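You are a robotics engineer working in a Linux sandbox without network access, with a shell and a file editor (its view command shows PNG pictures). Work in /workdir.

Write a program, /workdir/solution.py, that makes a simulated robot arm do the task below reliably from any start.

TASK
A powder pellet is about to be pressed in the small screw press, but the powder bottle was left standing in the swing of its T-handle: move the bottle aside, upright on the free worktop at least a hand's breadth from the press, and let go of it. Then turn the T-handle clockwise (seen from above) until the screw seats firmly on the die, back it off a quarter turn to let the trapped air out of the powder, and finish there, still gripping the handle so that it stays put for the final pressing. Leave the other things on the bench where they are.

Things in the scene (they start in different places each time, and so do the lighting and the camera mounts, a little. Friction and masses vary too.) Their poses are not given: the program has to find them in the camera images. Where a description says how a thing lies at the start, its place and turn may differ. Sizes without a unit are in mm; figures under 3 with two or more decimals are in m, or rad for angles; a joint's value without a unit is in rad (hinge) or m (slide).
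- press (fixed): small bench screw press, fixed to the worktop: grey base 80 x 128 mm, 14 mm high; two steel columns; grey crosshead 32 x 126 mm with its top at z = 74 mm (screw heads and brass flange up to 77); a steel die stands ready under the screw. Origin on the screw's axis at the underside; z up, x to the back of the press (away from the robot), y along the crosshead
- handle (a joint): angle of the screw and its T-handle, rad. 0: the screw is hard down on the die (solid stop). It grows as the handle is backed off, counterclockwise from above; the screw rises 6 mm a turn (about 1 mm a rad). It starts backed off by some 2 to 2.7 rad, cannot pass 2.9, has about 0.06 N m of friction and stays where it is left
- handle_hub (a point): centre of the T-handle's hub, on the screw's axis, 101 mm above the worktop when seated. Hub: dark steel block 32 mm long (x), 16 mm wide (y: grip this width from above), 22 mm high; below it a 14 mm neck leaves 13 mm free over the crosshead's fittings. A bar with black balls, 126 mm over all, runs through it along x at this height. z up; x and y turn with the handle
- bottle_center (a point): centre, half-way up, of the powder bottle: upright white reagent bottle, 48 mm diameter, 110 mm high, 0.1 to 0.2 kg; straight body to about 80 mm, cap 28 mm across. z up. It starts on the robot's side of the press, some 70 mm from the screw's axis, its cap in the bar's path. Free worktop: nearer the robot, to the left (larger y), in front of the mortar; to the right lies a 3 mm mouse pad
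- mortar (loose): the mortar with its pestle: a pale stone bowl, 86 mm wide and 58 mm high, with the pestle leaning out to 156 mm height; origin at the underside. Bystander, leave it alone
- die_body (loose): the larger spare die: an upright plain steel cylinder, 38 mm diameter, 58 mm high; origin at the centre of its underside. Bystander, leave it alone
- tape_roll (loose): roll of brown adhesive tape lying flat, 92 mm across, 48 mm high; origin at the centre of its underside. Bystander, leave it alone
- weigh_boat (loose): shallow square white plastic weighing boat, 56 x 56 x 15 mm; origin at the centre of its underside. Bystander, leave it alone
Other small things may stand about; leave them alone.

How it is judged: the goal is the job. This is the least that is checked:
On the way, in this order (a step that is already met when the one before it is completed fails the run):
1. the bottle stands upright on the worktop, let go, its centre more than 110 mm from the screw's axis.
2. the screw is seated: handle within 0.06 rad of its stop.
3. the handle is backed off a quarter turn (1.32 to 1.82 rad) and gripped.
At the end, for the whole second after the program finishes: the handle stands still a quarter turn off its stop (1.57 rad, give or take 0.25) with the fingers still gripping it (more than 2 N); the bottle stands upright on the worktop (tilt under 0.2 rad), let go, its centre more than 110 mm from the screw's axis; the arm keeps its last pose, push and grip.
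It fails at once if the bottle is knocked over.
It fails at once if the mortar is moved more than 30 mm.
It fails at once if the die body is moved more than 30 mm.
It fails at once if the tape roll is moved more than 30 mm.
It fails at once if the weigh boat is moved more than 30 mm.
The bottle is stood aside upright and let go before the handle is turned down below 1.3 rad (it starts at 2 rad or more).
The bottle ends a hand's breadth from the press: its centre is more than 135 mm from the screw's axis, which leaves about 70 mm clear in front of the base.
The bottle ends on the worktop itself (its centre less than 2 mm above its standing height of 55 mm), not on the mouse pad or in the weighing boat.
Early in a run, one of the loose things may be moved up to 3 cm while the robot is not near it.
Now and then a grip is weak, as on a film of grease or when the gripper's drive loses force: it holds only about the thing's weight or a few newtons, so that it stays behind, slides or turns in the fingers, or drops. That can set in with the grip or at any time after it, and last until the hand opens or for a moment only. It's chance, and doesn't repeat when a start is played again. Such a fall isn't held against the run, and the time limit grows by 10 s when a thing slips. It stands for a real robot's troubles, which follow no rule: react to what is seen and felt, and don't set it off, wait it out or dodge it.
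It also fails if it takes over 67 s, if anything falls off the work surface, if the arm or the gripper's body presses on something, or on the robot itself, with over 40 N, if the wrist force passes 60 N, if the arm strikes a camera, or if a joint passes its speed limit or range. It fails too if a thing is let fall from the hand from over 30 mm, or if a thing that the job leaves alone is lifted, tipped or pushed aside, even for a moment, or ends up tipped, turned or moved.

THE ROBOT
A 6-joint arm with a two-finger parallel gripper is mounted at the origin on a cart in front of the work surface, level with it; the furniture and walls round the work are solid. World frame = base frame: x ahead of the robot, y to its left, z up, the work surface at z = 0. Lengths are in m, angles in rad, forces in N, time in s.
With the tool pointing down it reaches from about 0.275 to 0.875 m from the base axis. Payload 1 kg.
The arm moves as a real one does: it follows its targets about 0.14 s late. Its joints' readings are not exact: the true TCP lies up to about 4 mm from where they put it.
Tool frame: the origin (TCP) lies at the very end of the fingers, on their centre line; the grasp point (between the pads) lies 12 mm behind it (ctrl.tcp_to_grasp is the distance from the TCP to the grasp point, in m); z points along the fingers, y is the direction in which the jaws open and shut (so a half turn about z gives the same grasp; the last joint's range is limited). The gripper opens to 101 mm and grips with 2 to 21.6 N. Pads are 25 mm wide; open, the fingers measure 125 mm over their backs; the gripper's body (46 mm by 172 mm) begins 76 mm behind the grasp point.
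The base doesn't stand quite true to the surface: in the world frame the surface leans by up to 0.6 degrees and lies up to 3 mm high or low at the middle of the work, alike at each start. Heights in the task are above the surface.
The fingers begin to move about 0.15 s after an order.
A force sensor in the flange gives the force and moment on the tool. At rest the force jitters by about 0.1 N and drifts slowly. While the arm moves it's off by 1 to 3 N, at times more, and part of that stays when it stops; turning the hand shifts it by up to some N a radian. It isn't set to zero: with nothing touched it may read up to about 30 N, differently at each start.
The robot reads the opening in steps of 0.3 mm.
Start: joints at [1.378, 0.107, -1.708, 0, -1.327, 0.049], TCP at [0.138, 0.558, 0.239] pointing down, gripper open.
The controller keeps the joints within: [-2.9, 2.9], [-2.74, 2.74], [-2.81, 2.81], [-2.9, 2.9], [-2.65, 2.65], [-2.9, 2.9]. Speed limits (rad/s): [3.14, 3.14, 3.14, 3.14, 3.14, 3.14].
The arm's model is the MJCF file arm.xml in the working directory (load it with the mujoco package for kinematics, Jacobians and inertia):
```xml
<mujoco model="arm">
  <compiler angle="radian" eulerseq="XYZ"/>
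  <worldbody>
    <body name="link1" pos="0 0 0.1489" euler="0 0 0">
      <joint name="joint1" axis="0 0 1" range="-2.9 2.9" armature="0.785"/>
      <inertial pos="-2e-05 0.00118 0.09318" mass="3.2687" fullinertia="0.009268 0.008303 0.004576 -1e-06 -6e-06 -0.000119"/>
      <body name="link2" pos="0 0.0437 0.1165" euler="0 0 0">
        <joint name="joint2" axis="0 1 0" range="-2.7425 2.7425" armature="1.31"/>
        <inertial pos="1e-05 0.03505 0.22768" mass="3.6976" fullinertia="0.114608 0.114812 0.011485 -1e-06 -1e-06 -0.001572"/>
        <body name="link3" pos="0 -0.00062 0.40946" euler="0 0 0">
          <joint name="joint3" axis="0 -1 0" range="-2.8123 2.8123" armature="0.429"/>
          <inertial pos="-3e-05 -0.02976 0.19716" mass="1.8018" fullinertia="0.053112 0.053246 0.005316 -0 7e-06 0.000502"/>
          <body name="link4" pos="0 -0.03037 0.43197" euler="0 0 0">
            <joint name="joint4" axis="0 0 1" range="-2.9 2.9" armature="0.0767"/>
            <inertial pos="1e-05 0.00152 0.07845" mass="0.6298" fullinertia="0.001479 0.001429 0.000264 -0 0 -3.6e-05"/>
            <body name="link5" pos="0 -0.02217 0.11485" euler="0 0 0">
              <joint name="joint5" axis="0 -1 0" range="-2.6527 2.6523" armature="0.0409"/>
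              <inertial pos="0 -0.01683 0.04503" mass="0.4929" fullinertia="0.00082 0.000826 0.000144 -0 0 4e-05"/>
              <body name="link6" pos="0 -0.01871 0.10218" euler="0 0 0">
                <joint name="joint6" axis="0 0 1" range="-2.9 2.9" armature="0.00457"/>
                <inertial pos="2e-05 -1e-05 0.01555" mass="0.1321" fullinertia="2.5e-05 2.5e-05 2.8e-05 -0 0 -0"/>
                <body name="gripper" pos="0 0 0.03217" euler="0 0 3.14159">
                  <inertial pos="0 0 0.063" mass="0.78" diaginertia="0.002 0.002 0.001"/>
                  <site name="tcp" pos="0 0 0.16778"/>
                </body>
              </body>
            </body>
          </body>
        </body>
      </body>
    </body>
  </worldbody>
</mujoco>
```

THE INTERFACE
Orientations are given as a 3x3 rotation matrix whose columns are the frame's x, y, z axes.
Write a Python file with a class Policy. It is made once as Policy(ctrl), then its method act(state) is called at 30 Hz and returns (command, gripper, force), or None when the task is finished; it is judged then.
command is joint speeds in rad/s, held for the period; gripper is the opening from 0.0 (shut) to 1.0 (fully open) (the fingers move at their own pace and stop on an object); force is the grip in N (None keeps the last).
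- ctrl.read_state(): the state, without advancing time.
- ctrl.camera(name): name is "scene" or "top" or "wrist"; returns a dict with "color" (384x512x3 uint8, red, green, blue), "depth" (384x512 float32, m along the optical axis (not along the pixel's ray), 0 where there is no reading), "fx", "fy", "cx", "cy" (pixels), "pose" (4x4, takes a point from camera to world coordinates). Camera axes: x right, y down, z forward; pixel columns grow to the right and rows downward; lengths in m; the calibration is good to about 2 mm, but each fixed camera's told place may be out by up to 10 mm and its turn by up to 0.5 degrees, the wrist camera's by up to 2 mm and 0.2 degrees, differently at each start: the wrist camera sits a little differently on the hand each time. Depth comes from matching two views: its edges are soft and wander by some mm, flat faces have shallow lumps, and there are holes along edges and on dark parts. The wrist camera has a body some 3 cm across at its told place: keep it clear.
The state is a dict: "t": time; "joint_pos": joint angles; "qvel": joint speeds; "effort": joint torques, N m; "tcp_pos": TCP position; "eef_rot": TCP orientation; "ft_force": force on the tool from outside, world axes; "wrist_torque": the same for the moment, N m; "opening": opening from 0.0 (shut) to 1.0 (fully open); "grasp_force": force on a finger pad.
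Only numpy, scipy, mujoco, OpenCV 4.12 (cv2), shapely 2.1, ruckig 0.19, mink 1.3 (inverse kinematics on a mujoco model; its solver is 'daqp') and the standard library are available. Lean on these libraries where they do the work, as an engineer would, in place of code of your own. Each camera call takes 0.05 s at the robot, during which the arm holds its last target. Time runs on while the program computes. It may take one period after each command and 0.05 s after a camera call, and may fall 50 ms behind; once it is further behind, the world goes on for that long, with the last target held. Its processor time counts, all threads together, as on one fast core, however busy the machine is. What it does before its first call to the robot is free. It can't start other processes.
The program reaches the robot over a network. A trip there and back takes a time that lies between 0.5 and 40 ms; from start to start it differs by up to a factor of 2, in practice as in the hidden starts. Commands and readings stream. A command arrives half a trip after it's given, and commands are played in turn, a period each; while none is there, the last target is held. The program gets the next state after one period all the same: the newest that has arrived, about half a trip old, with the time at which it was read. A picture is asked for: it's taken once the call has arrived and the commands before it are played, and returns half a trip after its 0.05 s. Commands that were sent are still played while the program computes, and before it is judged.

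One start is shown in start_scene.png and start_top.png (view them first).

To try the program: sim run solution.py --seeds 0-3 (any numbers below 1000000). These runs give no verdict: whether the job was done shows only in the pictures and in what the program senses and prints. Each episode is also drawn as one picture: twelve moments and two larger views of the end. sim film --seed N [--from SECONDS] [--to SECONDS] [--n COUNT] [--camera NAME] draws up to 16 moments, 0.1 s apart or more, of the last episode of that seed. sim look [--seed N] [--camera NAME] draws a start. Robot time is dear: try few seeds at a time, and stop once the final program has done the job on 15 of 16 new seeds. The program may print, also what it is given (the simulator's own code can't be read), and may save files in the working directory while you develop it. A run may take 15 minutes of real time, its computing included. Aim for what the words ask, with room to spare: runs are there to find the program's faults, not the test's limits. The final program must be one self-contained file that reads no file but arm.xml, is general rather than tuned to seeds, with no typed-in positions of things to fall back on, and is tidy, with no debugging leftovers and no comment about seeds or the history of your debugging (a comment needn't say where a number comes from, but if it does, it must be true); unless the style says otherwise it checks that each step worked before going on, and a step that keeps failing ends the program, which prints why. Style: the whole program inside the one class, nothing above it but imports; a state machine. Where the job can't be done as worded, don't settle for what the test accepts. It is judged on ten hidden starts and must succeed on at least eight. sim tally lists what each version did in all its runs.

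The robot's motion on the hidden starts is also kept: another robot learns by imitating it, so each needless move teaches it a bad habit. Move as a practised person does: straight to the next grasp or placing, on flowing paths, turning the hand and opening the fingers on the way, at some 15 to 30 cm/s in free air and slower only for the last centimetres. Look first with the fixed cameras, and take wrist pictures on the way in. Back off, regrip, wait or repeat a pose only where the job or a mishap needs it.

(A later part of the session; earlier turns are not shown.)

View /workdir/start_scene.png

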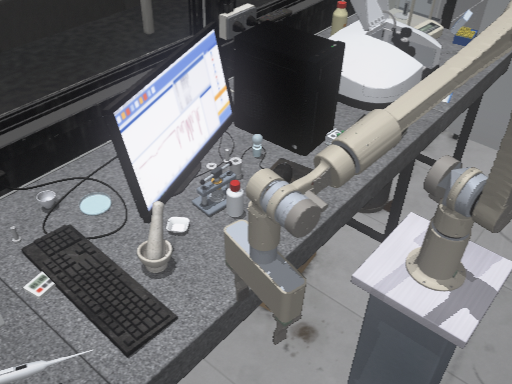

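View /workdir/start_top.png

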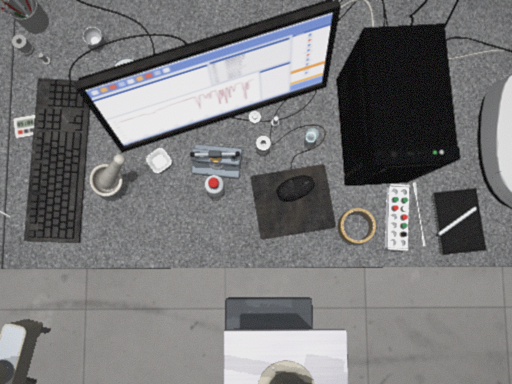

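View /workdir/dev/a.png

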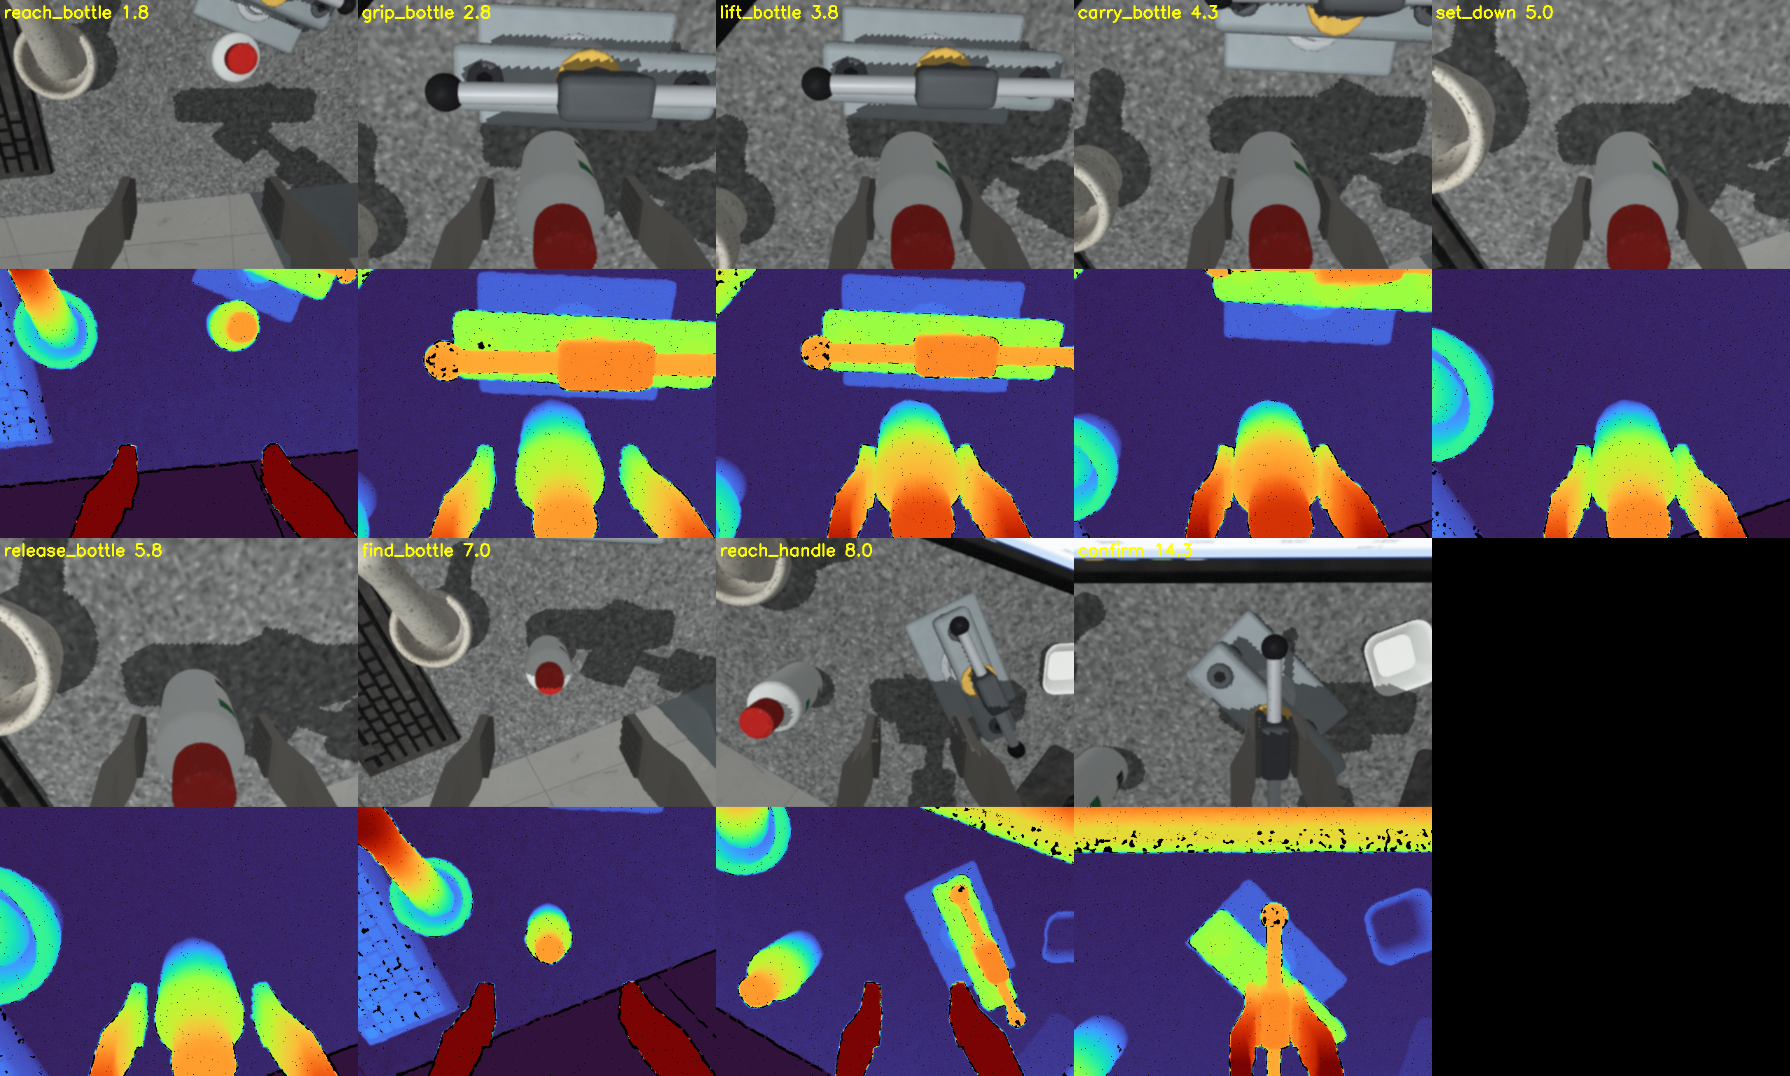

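```bash
cd /workdir; PYTHONPATH=dev python - <<'E'
from ed import *
R("from scipy import ndimage\n","from scipy import ndimage, optimize\n")
R("(0.014, 0.054, 0.044)","(0.013, 0.048, 0.044)")
R("BOTTLE_GAP = 0.076","BOTTLE_GAP = 0.072")
R("    CAP_WIDTH = 0.028\n","    BOTTLE_SHOULDER = (0.077, 0.086)\n    CAP_WIDTH = 0.028\n")
R("    SEAT_TORQUE = 0.2\n","    TURN_SPIN = 1.4\n    SEAT_SPIN = 0.38\n    SEAT_TORQUE = 0.2\n")
R("[0.7, 0.7, 5.0, 2.0]","[0.7, 0.7, 8.0, 2.0]")
R("        self.rest_force = None\n","")
R('''        self.bottle_yaw = self.choose_bottle_yaw(points, self.bar_yaw - np.pi / 2, 0.03)
''','''        # With the jaws along the carry, a bottle that slips is pushed on and not pulled over.
        facing = self.bearing(self.hub - self.bottle)
        self.spot = self.choose_spot(facing, slack=0.6)
        along_carry = self.nearest_angle(self.bearing(self.spot - self.bottle) + np.pi / 2, facing, np.pi)
        self.bottle_yaw = self.choose_bottle_yaw(points, along_carry)
        self.scenery = points[np.linalg.norm(points[:, :2] - self.bottle, axis=1) > 0.08]
''')
R('''        self.wrist_view = None
''','''        self.scenery = self.wrist_view = None  # points from the top and the wrist camera
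''')
R('''                self.bottle_yaw = self.choose_bottle_yaw(self.wrist_view[::6, ::6], self.bottle_yaw, 0.015)
''','''                points = np.vstack([self.wrist_view[::6, ::6].reshape(-1, 3), self.tall_things])
                self.bottle_yaw = self.choose_bottle_yaw(points, self.bottle_yaw)
''')
R("self.scenery = points[np.linalg.norm(points[:, :2] - self.bottle, axis=1) > 0.08]","self.tall_things = points[self.height(points) > 0.125]")
R("self.scenery = self","self.tall_things = self")
R('''        if self.spot is None:
''','''        if self.hang is None:
''')
R("self.spot = self.choose_spot()","self.spot = self.choose_spot(self.bottle_yaw, slack=0.1)")
R("entry=0.07, look=look)","entry=0.07, look=look, lead=0.4, shy=0.025)")
R('''        if not self.holds(2 * self.BOTTLE_RADIUS) or self.load_has_shifted():
''','''        hang = self.hang
        held = self.holds(2 * self.BOTTLE_RADIUS) and self.look_between_fingers()
        if not held or abs(self.hang - hang) > 0.004 or abs(self.tilt) > 0.15:
''')
B('        """Carries the bottle low to its new place, with','        hanging = self.sensed','''        """Carries the bottle low to its new place."""
''')
R("entry=0.014, look=look, speed=0.2","entry=0.014, speed=0.2")
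R("if shifted or not self.holds","if not self.holds")
R("if self.look_at_load() and abs","if self.look_between_fingers() and abs")
R('''        if not self.look_at_bottle():
            return self.find_bottle
''','''        seen = self.look_between_fingers()
        upright = abs(self.tilt - self.glide[1].current_position[3]) < 0.1
        if not (seen and upright and abs(self.height(self.grasp_point()) - self.hang) < 0.004):
            return self.find_bottle
''')
R("look=self.look_at_handle):","look=self.look_at_handle, lead=0.25):")
R('''        for _ in range(4):  # the fingers are not yet moving: read the unloaded sensor
            yield
        self.rest_force = self.sensed["ft_force"].copy()
''','')
R("self.close_on(self.HUB_WIDTH, self.follow_screw)","self.close_on(self.HUB_WIDTH)")
R("width, meanwhile=None","width")
R('''            if meanwhile:
                meanwhile()
''','')
R('''            brisk = self.start_yaw - self.glide[1].current_position[2] < self.FREE_TURN - 0.15
            self.aim(self.hub, end, self.lean, spin=1.4 if brisk else 0.45)
''','''            if self.glide[1].current_position[2] > slow_from + 0.04:
                self.aim(self.hub, slow_from, self.lean, spin=self.TURN_SPIN, end_spin=-self.SEAT_SPIN)
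            else:
                self.aim(self.hub, end, self.lean, spin=self.SEAT_SPIN)
''')
R('''        turns, torques = [], []
''','''        slow_from = self.start_yaw - self.FREE_TURN
        turns, torques = [], []
''')
R("FREE_TURN = 1.8 ","FREE_TURN = 1.85 ")
R('''        self.aim(self.hub, goal, self.lean, spin=1.4)
''','''        self.aim(self.hub, goal, self.lean, spin=self.TURN_SPIN)
''')
R('''        seen = self.look_at_gripped_bar()
        yield
''','''        self.aim(self.hub, self.hand_yaw(), self.lean)  # leave no twist that could turn it on
        yield from self.settle()
        seen = self.look_at_gripped_bar()
        yield
''')
R("speed=SPEED, spin=1.8):","speed=SPEED, spin=1.8, end_spin=0.0):")
R('''        plan.target_position = target
''','''        plan.target_position = target
        plan.target_velocity = [0.0, 0.0, end_spin, 0.0]
''')
R('''            plan.control_interface = ruckig.ControlInterface.Velocity
''','''            plan.target_velocity = [0.0] * plan.degrees_of_freedom
            plan.control_interface = ruckig.ControlInterface.Velocity
''')
B("    def travel(","    def wait_for(",'''    def travel(self, goal, cruise, entry, leave=-np.inf, speed=SPEED, look=None, lead=0.0, shy=0.0):
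        """Moves in one arc to goal() = (x, y, z, yaw, lean).

        The hand sets off sideways once above `leave`, crosses at `cruise`, and sinks so as
        to be over the goal when `entry` above it. `lead` seconds before it is over the goal,
        look() refines that; until then it aims short by the share `shy`, to save doubling back.
        """
        self.aim_height(cruise)
        while self.hoist[1].current_position[0] < leave:
            yield
        start = np.array(self.glide[1].current_position[:2])
        seen, next_look, hold = look is None, 0.0, cruise
        while True:
            x, y, z, yaw, lean = goal()
            self.aim((x, y) if seen else (x, y) + shy * (start - (x, y)), yaw, lean, speed)
            time_left = self.preview(self.glide).duration
            if not seen and time_left < lead and self.sensed["t"] >= next_look:
                seen, next_look = look(), self.sensed["t"] + 0.25
                if not seen and self.arrived(self.glide):
                    self.mishap("the wrist camera does not show the goal")
                continue
            self.aim_height(z)
            over = seen and np.linalg.norm(np.subtract((x, y), self.glide[1].current_position[:2])) < 0.004
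            if over and self.arrived(self.glide) and self.arrived(self.hoist):
                return
            if over or self.preview(self.hoist).at_time(max(time_left - 0.15, 0.0))[0][0] >= z + entry:
                hold = z + entry
            if not over:
                self.aim_height(hold)
            yield

    def settle(self):
        """Runs until the motion has ended and the arm has caught up with it."""
        while not (self.arrived(self.glide) and self.arrived(self.hoist)):
            yield
        yield from self.wait_for(lambda: np.abs(self.sensed["qvel"]).max() < 0.08, 0.5)

''')
B("    def follow_screw(","    def joint_speeds(",'''    def follow_screw(self):
        """Rides up and down with the thread, and goes where the hub draws the hand."""
        drawn = self.grasp_point()[:2] - self.glide[1].current_position[:2]
        self.give[:2] += 2.0 * (np.clip(drawn, -0.008, 0.008) - self.give[:2]) * self.DT
        self.give[2] += self.SCREW_RISE * self.glide[1].current_velocity[2] * self.DT

''')
B("    def look_at_load(","    def look_at_handle(",'''    def look_between_fingers(self):
        """Fits the bottle's shape there, for its foot, hang and tilt; returns whether it fits."""
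        picture, cloud = self.wrist_picture()
        hand = picture["pose"] @ self.mount
        points = cloud[::7, ::7][self.height(cloud[::7, ::7]) > 0.005]
        points = (points - hand[:3, 3]) @ hand[:3, :3]
        points = points[(np.abs(points) < (0.05, 0.018, 0.11)).all(1)]
        if len(points) < 40:
            return False

        def axis(tilt):  # between flat pads the bottle can only turn about the jaws' axis
            return np.array([np.sin(tilt), 0.0, -np.cos(tilt)])

        def misfit(pose):
            spokes = points - pose[:3]
            up = spokes @ axis(pose[3])
            radius = np.interp(up, self.BOTTLE_SHOULDER, (self.BOTTLE_RADIUS, self.CAP_WIDTH / 2))
            return np.maximum(np.sqrt(np.abs((spokes ** 2).sum(1) - up ** 2)) - radius, up - self.BOTTLE_HEIGHT)

        for tilt, hang in ((self.tilt, self.hang), (0.0, 0.09), (0.4, 0.085), (-0.4, 0.085)):
            fit = optimize.least_squares(misfit, [*(-hang * axis(tilt)), tilt], loss="cauchy", f_scale=0.002,
                                         x_scale=(1, 1, 1, 15), ftol=1e-3, max_nfev=25)
            if np.mean(np.abs(fit.fun) < 0.002) > 0.75:
                foot, self.tilt = fit.x[:3], fit.x[3]
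                self.hang = -foot @ axis(self.tilt)
                self.bottle = (hand[:3, :3] @ foot + hand[:3, 3])[:2]
                return True
        return False

''')
R("        if self.hang is None:\n","        if self.hub_z is None:\n")
R("self.hang = None  #","self.hang = self.BOTTLE_GRIP_HEIGHT  #")
B("    def look_at_gripped_bar(","    def update_handle(",'''    def look_at_gripped_bar(self):
        """Updates the bar's heading from what shows of it with the fingers round the hub."""
        points = self.around(self.wrist_picture()[1][::2, ::2], self.hub, self.BAR_HALF_LENGTH)
        bar = self.fit_bar(points, self.hub, self.hand_yaw(), share=0.5)
        if bar is not None:
            self.bar_yaw = bar[1]
        return bar is not None

''')
R('''    def look_at_handle(self):
        return self.update_handle(self.wrist_picture()[1])

''','')
R('''    def update_handle(self, cloud):
        """Updates the hub and the bar from a wrist cloud; returns whether they were seen."""
        points = self.around(cloud, self.hub, 0.11)
''','''    def look_at_handle(self):
        """Updates the hub's place and the bar's heading; returns whether they were seen."""
        points = self.around(self.wrist_picture()[1][::2, ::2], self.hub, 0.11)
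''')
R('''centre, yaw):
        """Refines a guess of the bar's centre and heading; None if no bar lies there."""''','''centre, yaw, share=0.7):
        """Refines a guess of the bar's centre and heading; None unless this share of it shows."""''')
R("1.5 * self.BAR_HALF_LENGTH","share * 2 * self.BAR_HALF_LENGTH")
R('''    @staticmethod
    def nearest_angle''','''    @staticmethod
    def bearing(vector):
        return np.arctan2(vector[..., 1], vector[..., 0])

    @staticmethod
    def nearest_angle''')
R("np.arctan2(hub[1], hub[0])","self.bearing(hub)")
R("np.arctan2(line[1], line[0])","self.bearing(line)")
R('''        x, y, _ = self.sensed["eef_rot"][:, 0]
        return self.nearest_angle(np.arctan2(y, x), self''','''        yaw = self.bearing(self.sensed["eef_rot"][:, 0])
        return self.nearest_angle(yaw, self''')
B("    def clearance(","    def choose_lean(",'''    def clearances(self, points, yaw, lean):
        """The distance of each of the hand's boxes from points given about the grasp point."""
        centres, halves = np.transpose(self.HAND_BOXES, (1, 0, 2))
        gaps = np.abs((points @ self.tool_rotation(yaw, lean))[:, None] - centres) - halves
        return (np.linalg.norm(np.maximum(gaps, 0), axis=2) + np.minimum(gaps.max(2), 0)).min(0, initial=1.0)

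    def choose_bottle_yaw(self, points, preferred):
        """The yaw near the preferred one that keeps the hand clear of the press and the pestle."""
        points = self.around(points, self.bottle, 0.14)
        points = points[self.height(points) > 0.04] - (*self.bottle, self.level(self.bottle, self.BOTTLE_GRIP_HEIGHT))
        points = points[np.linalg.norm(points[:, :2], axis=1) > self.BOTTLE_RADIUS + 0.016]
        wanted = (0.04, 0.015, 0.012)
        return preferred + max(np.linspace(-0.9, 0.9, 13), key=lambda turn: (
            min(1.0, *self.clearances(points, preferred + turn, 0.0) / wanted) - 0.3 * abs(turn)))

''')
R("min(self.clearance(points, yaw, lean, 0.015) for yaw in yaws)","min(min(0.015, *self.clearances(points, yaw, lean)) for yaw in yaws)")
R('''    def choose_spot(self):
        """A roomy place for the bottle at the end of a short, low carry, to the left if may be."""
''','''    def choose_spot(self, yaw, slack):
        """A roomy place for the bottle, to the left if possible, at the end of a short, low carry.

        The carry should run within `slack` of the jaws' direction at this yaw.
        """
''')
R('''        if not fit.any():''','''        fit &= ndimage.distance_transform_edt(self.relief < 0.13) * self.CELL > 0.11  # for the gripper's body
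        if not fit.any():''')
R('''        cost = (np''','''        askew = np.arcsin(np.abs(np.cos(self.bearing(spots - self.bottle) - yaw)))
        cost = (np''')
R('''                + 3 * np.max''','''                + 0.1 * np.maximum(askew - slack, 0)
                + 3 * np.max''')
w=open('dev/wrap.py').read().replace('look_at_load','look_between_fingers').replace('update_handle(s,c)','look_at_handle(s)').replace('update_handle(c)','look_at_handle()')
w=w.replace("'hang',s.hang and round(s.hang,4)","'byaw',round(s.bottle_yaw,2),'spot',s.spot.round(3),'maxT',round(max(l['effort'][5] for l in s.log),2)")
open('dev/wrap.py','w').write(w)
W()
E
cat > dev/off2.py <<'E'
import sys,glob,time; sys.path[:0]=['dev','.']
from v import *
from solution import Policy
np.set_printoptions(precision=4,suppress=True,linewidth=200)
class C:
    tcp_to_grasp=.0115
    def camera(s,n): return s.d[n]
    def read_state(s): return s.d['st']
def mk(i):
    c=C();c.d=pickle.load(open(f'dev/cap{i}.pkl','rb'));p=Policy(c);list(p.survey());return c,p
if __name__=='__main__':
  for i in range(9):
    c,p=mk(i); print(i,p.bottle,p.spot,'facing',p.bearing(p.hub-p.bottle).round(2),'carry',p.bearing(p.spot-p.bottle).round(2),'yaw',round(p.bottle_yaw,2),p.lean)
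  for i,f in ((1,'5655'),(0,'5247')):
    c,p=mk(i)
    for st,n,pic in pickle.load(open(f'dev/log_{f}.pkl','rb'))[1]:
        c.d['wrist']=pic;p.sensed=st;t=time.process_time()
        if n in('reach_bottle','find_bottle'): r=p.look_at_bottle(),p.bottle
        elif n in('grip_bottle','reach_handle'): r=p.look_at_handle(),p.hub,p.bar_yaw
        elif n=='confirm': r=p.look_at_gripped_bar(),p.bar_yaw-p.hand_yaw()
        else: r=p.look_between_fingers(),p.bottle,p.hang,p.tilt,p.height(p.grasp_point())
        print(n,*r,round(time.process_time()-t,3))
        if n=='find_bottle':
            h=pic['pose']@p.mount;L=((p.cloud(pic)-h[:3,3])@h[:3,:3]).reshape(-1,3)
            for z in np.arange(.01,-.07,-.01):
                q=L[abs(L[:,2]-z)<.002]
                if len(q):print('  z',round(z,2),'x',np.percentile(q[:,0],98).round(4),'y',np.percentile(q[:,1],[1,99]),p.jaw_gap()/2)
E
python dev/off2.py
```

```text
0 [0.4483 0.3266] [0.3876 0.454 ] facing 0.05 carry 2.02 yaw 0.44 0.0
1 [0.5151 0.2856] [0.3932 0.2362] facing -0.57 carry -2.76 yaw -0.89 0.05
2 [0.4544 0.289 ] [0.3848 0.4038] facing 0.04 carry 2.12 yaw 0.55 0.0
3 [0.3675 0.3103] [0.3821 0.4782] facing -0.06 carry 1.48 yaw -0.09 0.0
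4 [0.5211 0.1802] [0.4969 0.3101] facing -0.37 carry 1.76 yaw -0.27 0.0
5 [0.4207 0.3568] [0.3749 0.2076] facing -0.13 carry -1.87 yaw 0.0 0.0
6 [0.4826 0.3133] [0.4061 0.4049] facing -0.45 carry 2.27 yaw -0.05 0.0
7 [0.4937 0.3248] [0.4085 0.4129] facing -0.05 carry 2.34 yaw 0.47 0.2
8 [0.5394 0.2029] [0.4277 0.2733] facing 0.44 carry 2.58 yaw 0.86 0.1
reach_bottle True [0.5086 0.2883] 0.019
grip_bottle True [0.566  0.2482] 1.121723779232452 0.016
lift_bottle True [0.5086 0.2878] 0.0673821942175929 -0.011885278591629108 0.08359852009710939 0.012
carry_bottle True [0.4827 0.3196] 0.06727040483651152 -0.005894331413596127 0.09223348933329234 0.011
set_down True [0.4371 0.3741] 0.06734952234586356 -0.007204384968183477 0.07126761716882213 0.01
release_bottle True [0.4394 0.3766] 0.06608173904791971 -0.009552738360623068 0.06522886213094457 0.011
find_bottle True [0.4407 0.3779] 0.014
  z 0.01 x 0.0119 y [-0.0487  0.0616] 0.038023883263847535
  z 0.0 x 0.012 y [-0.0476  0.0512] 0.038023883263847535
  z -0.01 x 0.0123 y [-0.0494  0.0516] 0.038023883263847535
  z -0.02 x 0.0122 y [-0.052   0.0518] 0.038023883263847535
  z -0.03 x 0.0122 y [-0.0489  0.0504] 0.038023883263847535
  z -0.04 x 0.0122 y [-0.0505  0.0523] 0.038023883263847535
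  z -0.05 x 0.0124 y [-0.0497  0.0523] 0.038023883263847535
  z -0.06 x 0.0129 y [-0.0472  0.0469] 0.038023883263847535
reach_handle True [0.5656 0.2496] 1.121844410104789 0.01
confirm True 0.01675556888965468 0.008
reach_bottle True [0.4547 0.3179] 0.014
grip_bottle True [0.5274 0.3223] 1.660315303089718 0.014
lift_bottle True [0.4539 0.3194] 0.06727964381101474 -0.009896351362860326 0.08335146050808293 0.011
carry_bottle True [0.4219 0.389 ] 0.06724493348760176 -0.0003015191346452616 0.09220076510191229 0.013
set_down True [0.3946 0.4467] 0.06729975472031395 -0.002965044634166983 0.07147480568281084 0.015
release_bottle True [0.3961 0.4492] 0.06557665412890404 -0.005337895200672894 0.06467718249933146 0.016
find_bottle True [0.3975 0.4502] 0.017
  z 0.01 x 0.0123 y [-0.0568  0.0608] 0.038023883263847535
  z 0.0 x 0.0123 y [-0.0595  0.046 ] 0.038023883263847535
  z -0.01 x 0.0122 y [-0.0503  0.0489] 0.038023883263847535
  z -0.02 x 0.0124 y [-0.0502  0.0479] 0.038023883263847535
  z -0.03 x 0.0124 y [-0.0513  0.0479] 0.038023883263847535
  z -0.04 x 0.0127 y [-0.052   0.0503] 0.038023883263847535
  z -0.05 x 0.0128 y [-0.0517  0.0487] 0.038023883263847535
  z -0.06 x 0.013 y [-0.0498  0.0462] 0.038023883263847535
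reach_handle True [0.5249 0.3228] 1.6672588936280692 0.011
confirm True 0.016188869473330314 0.01
```

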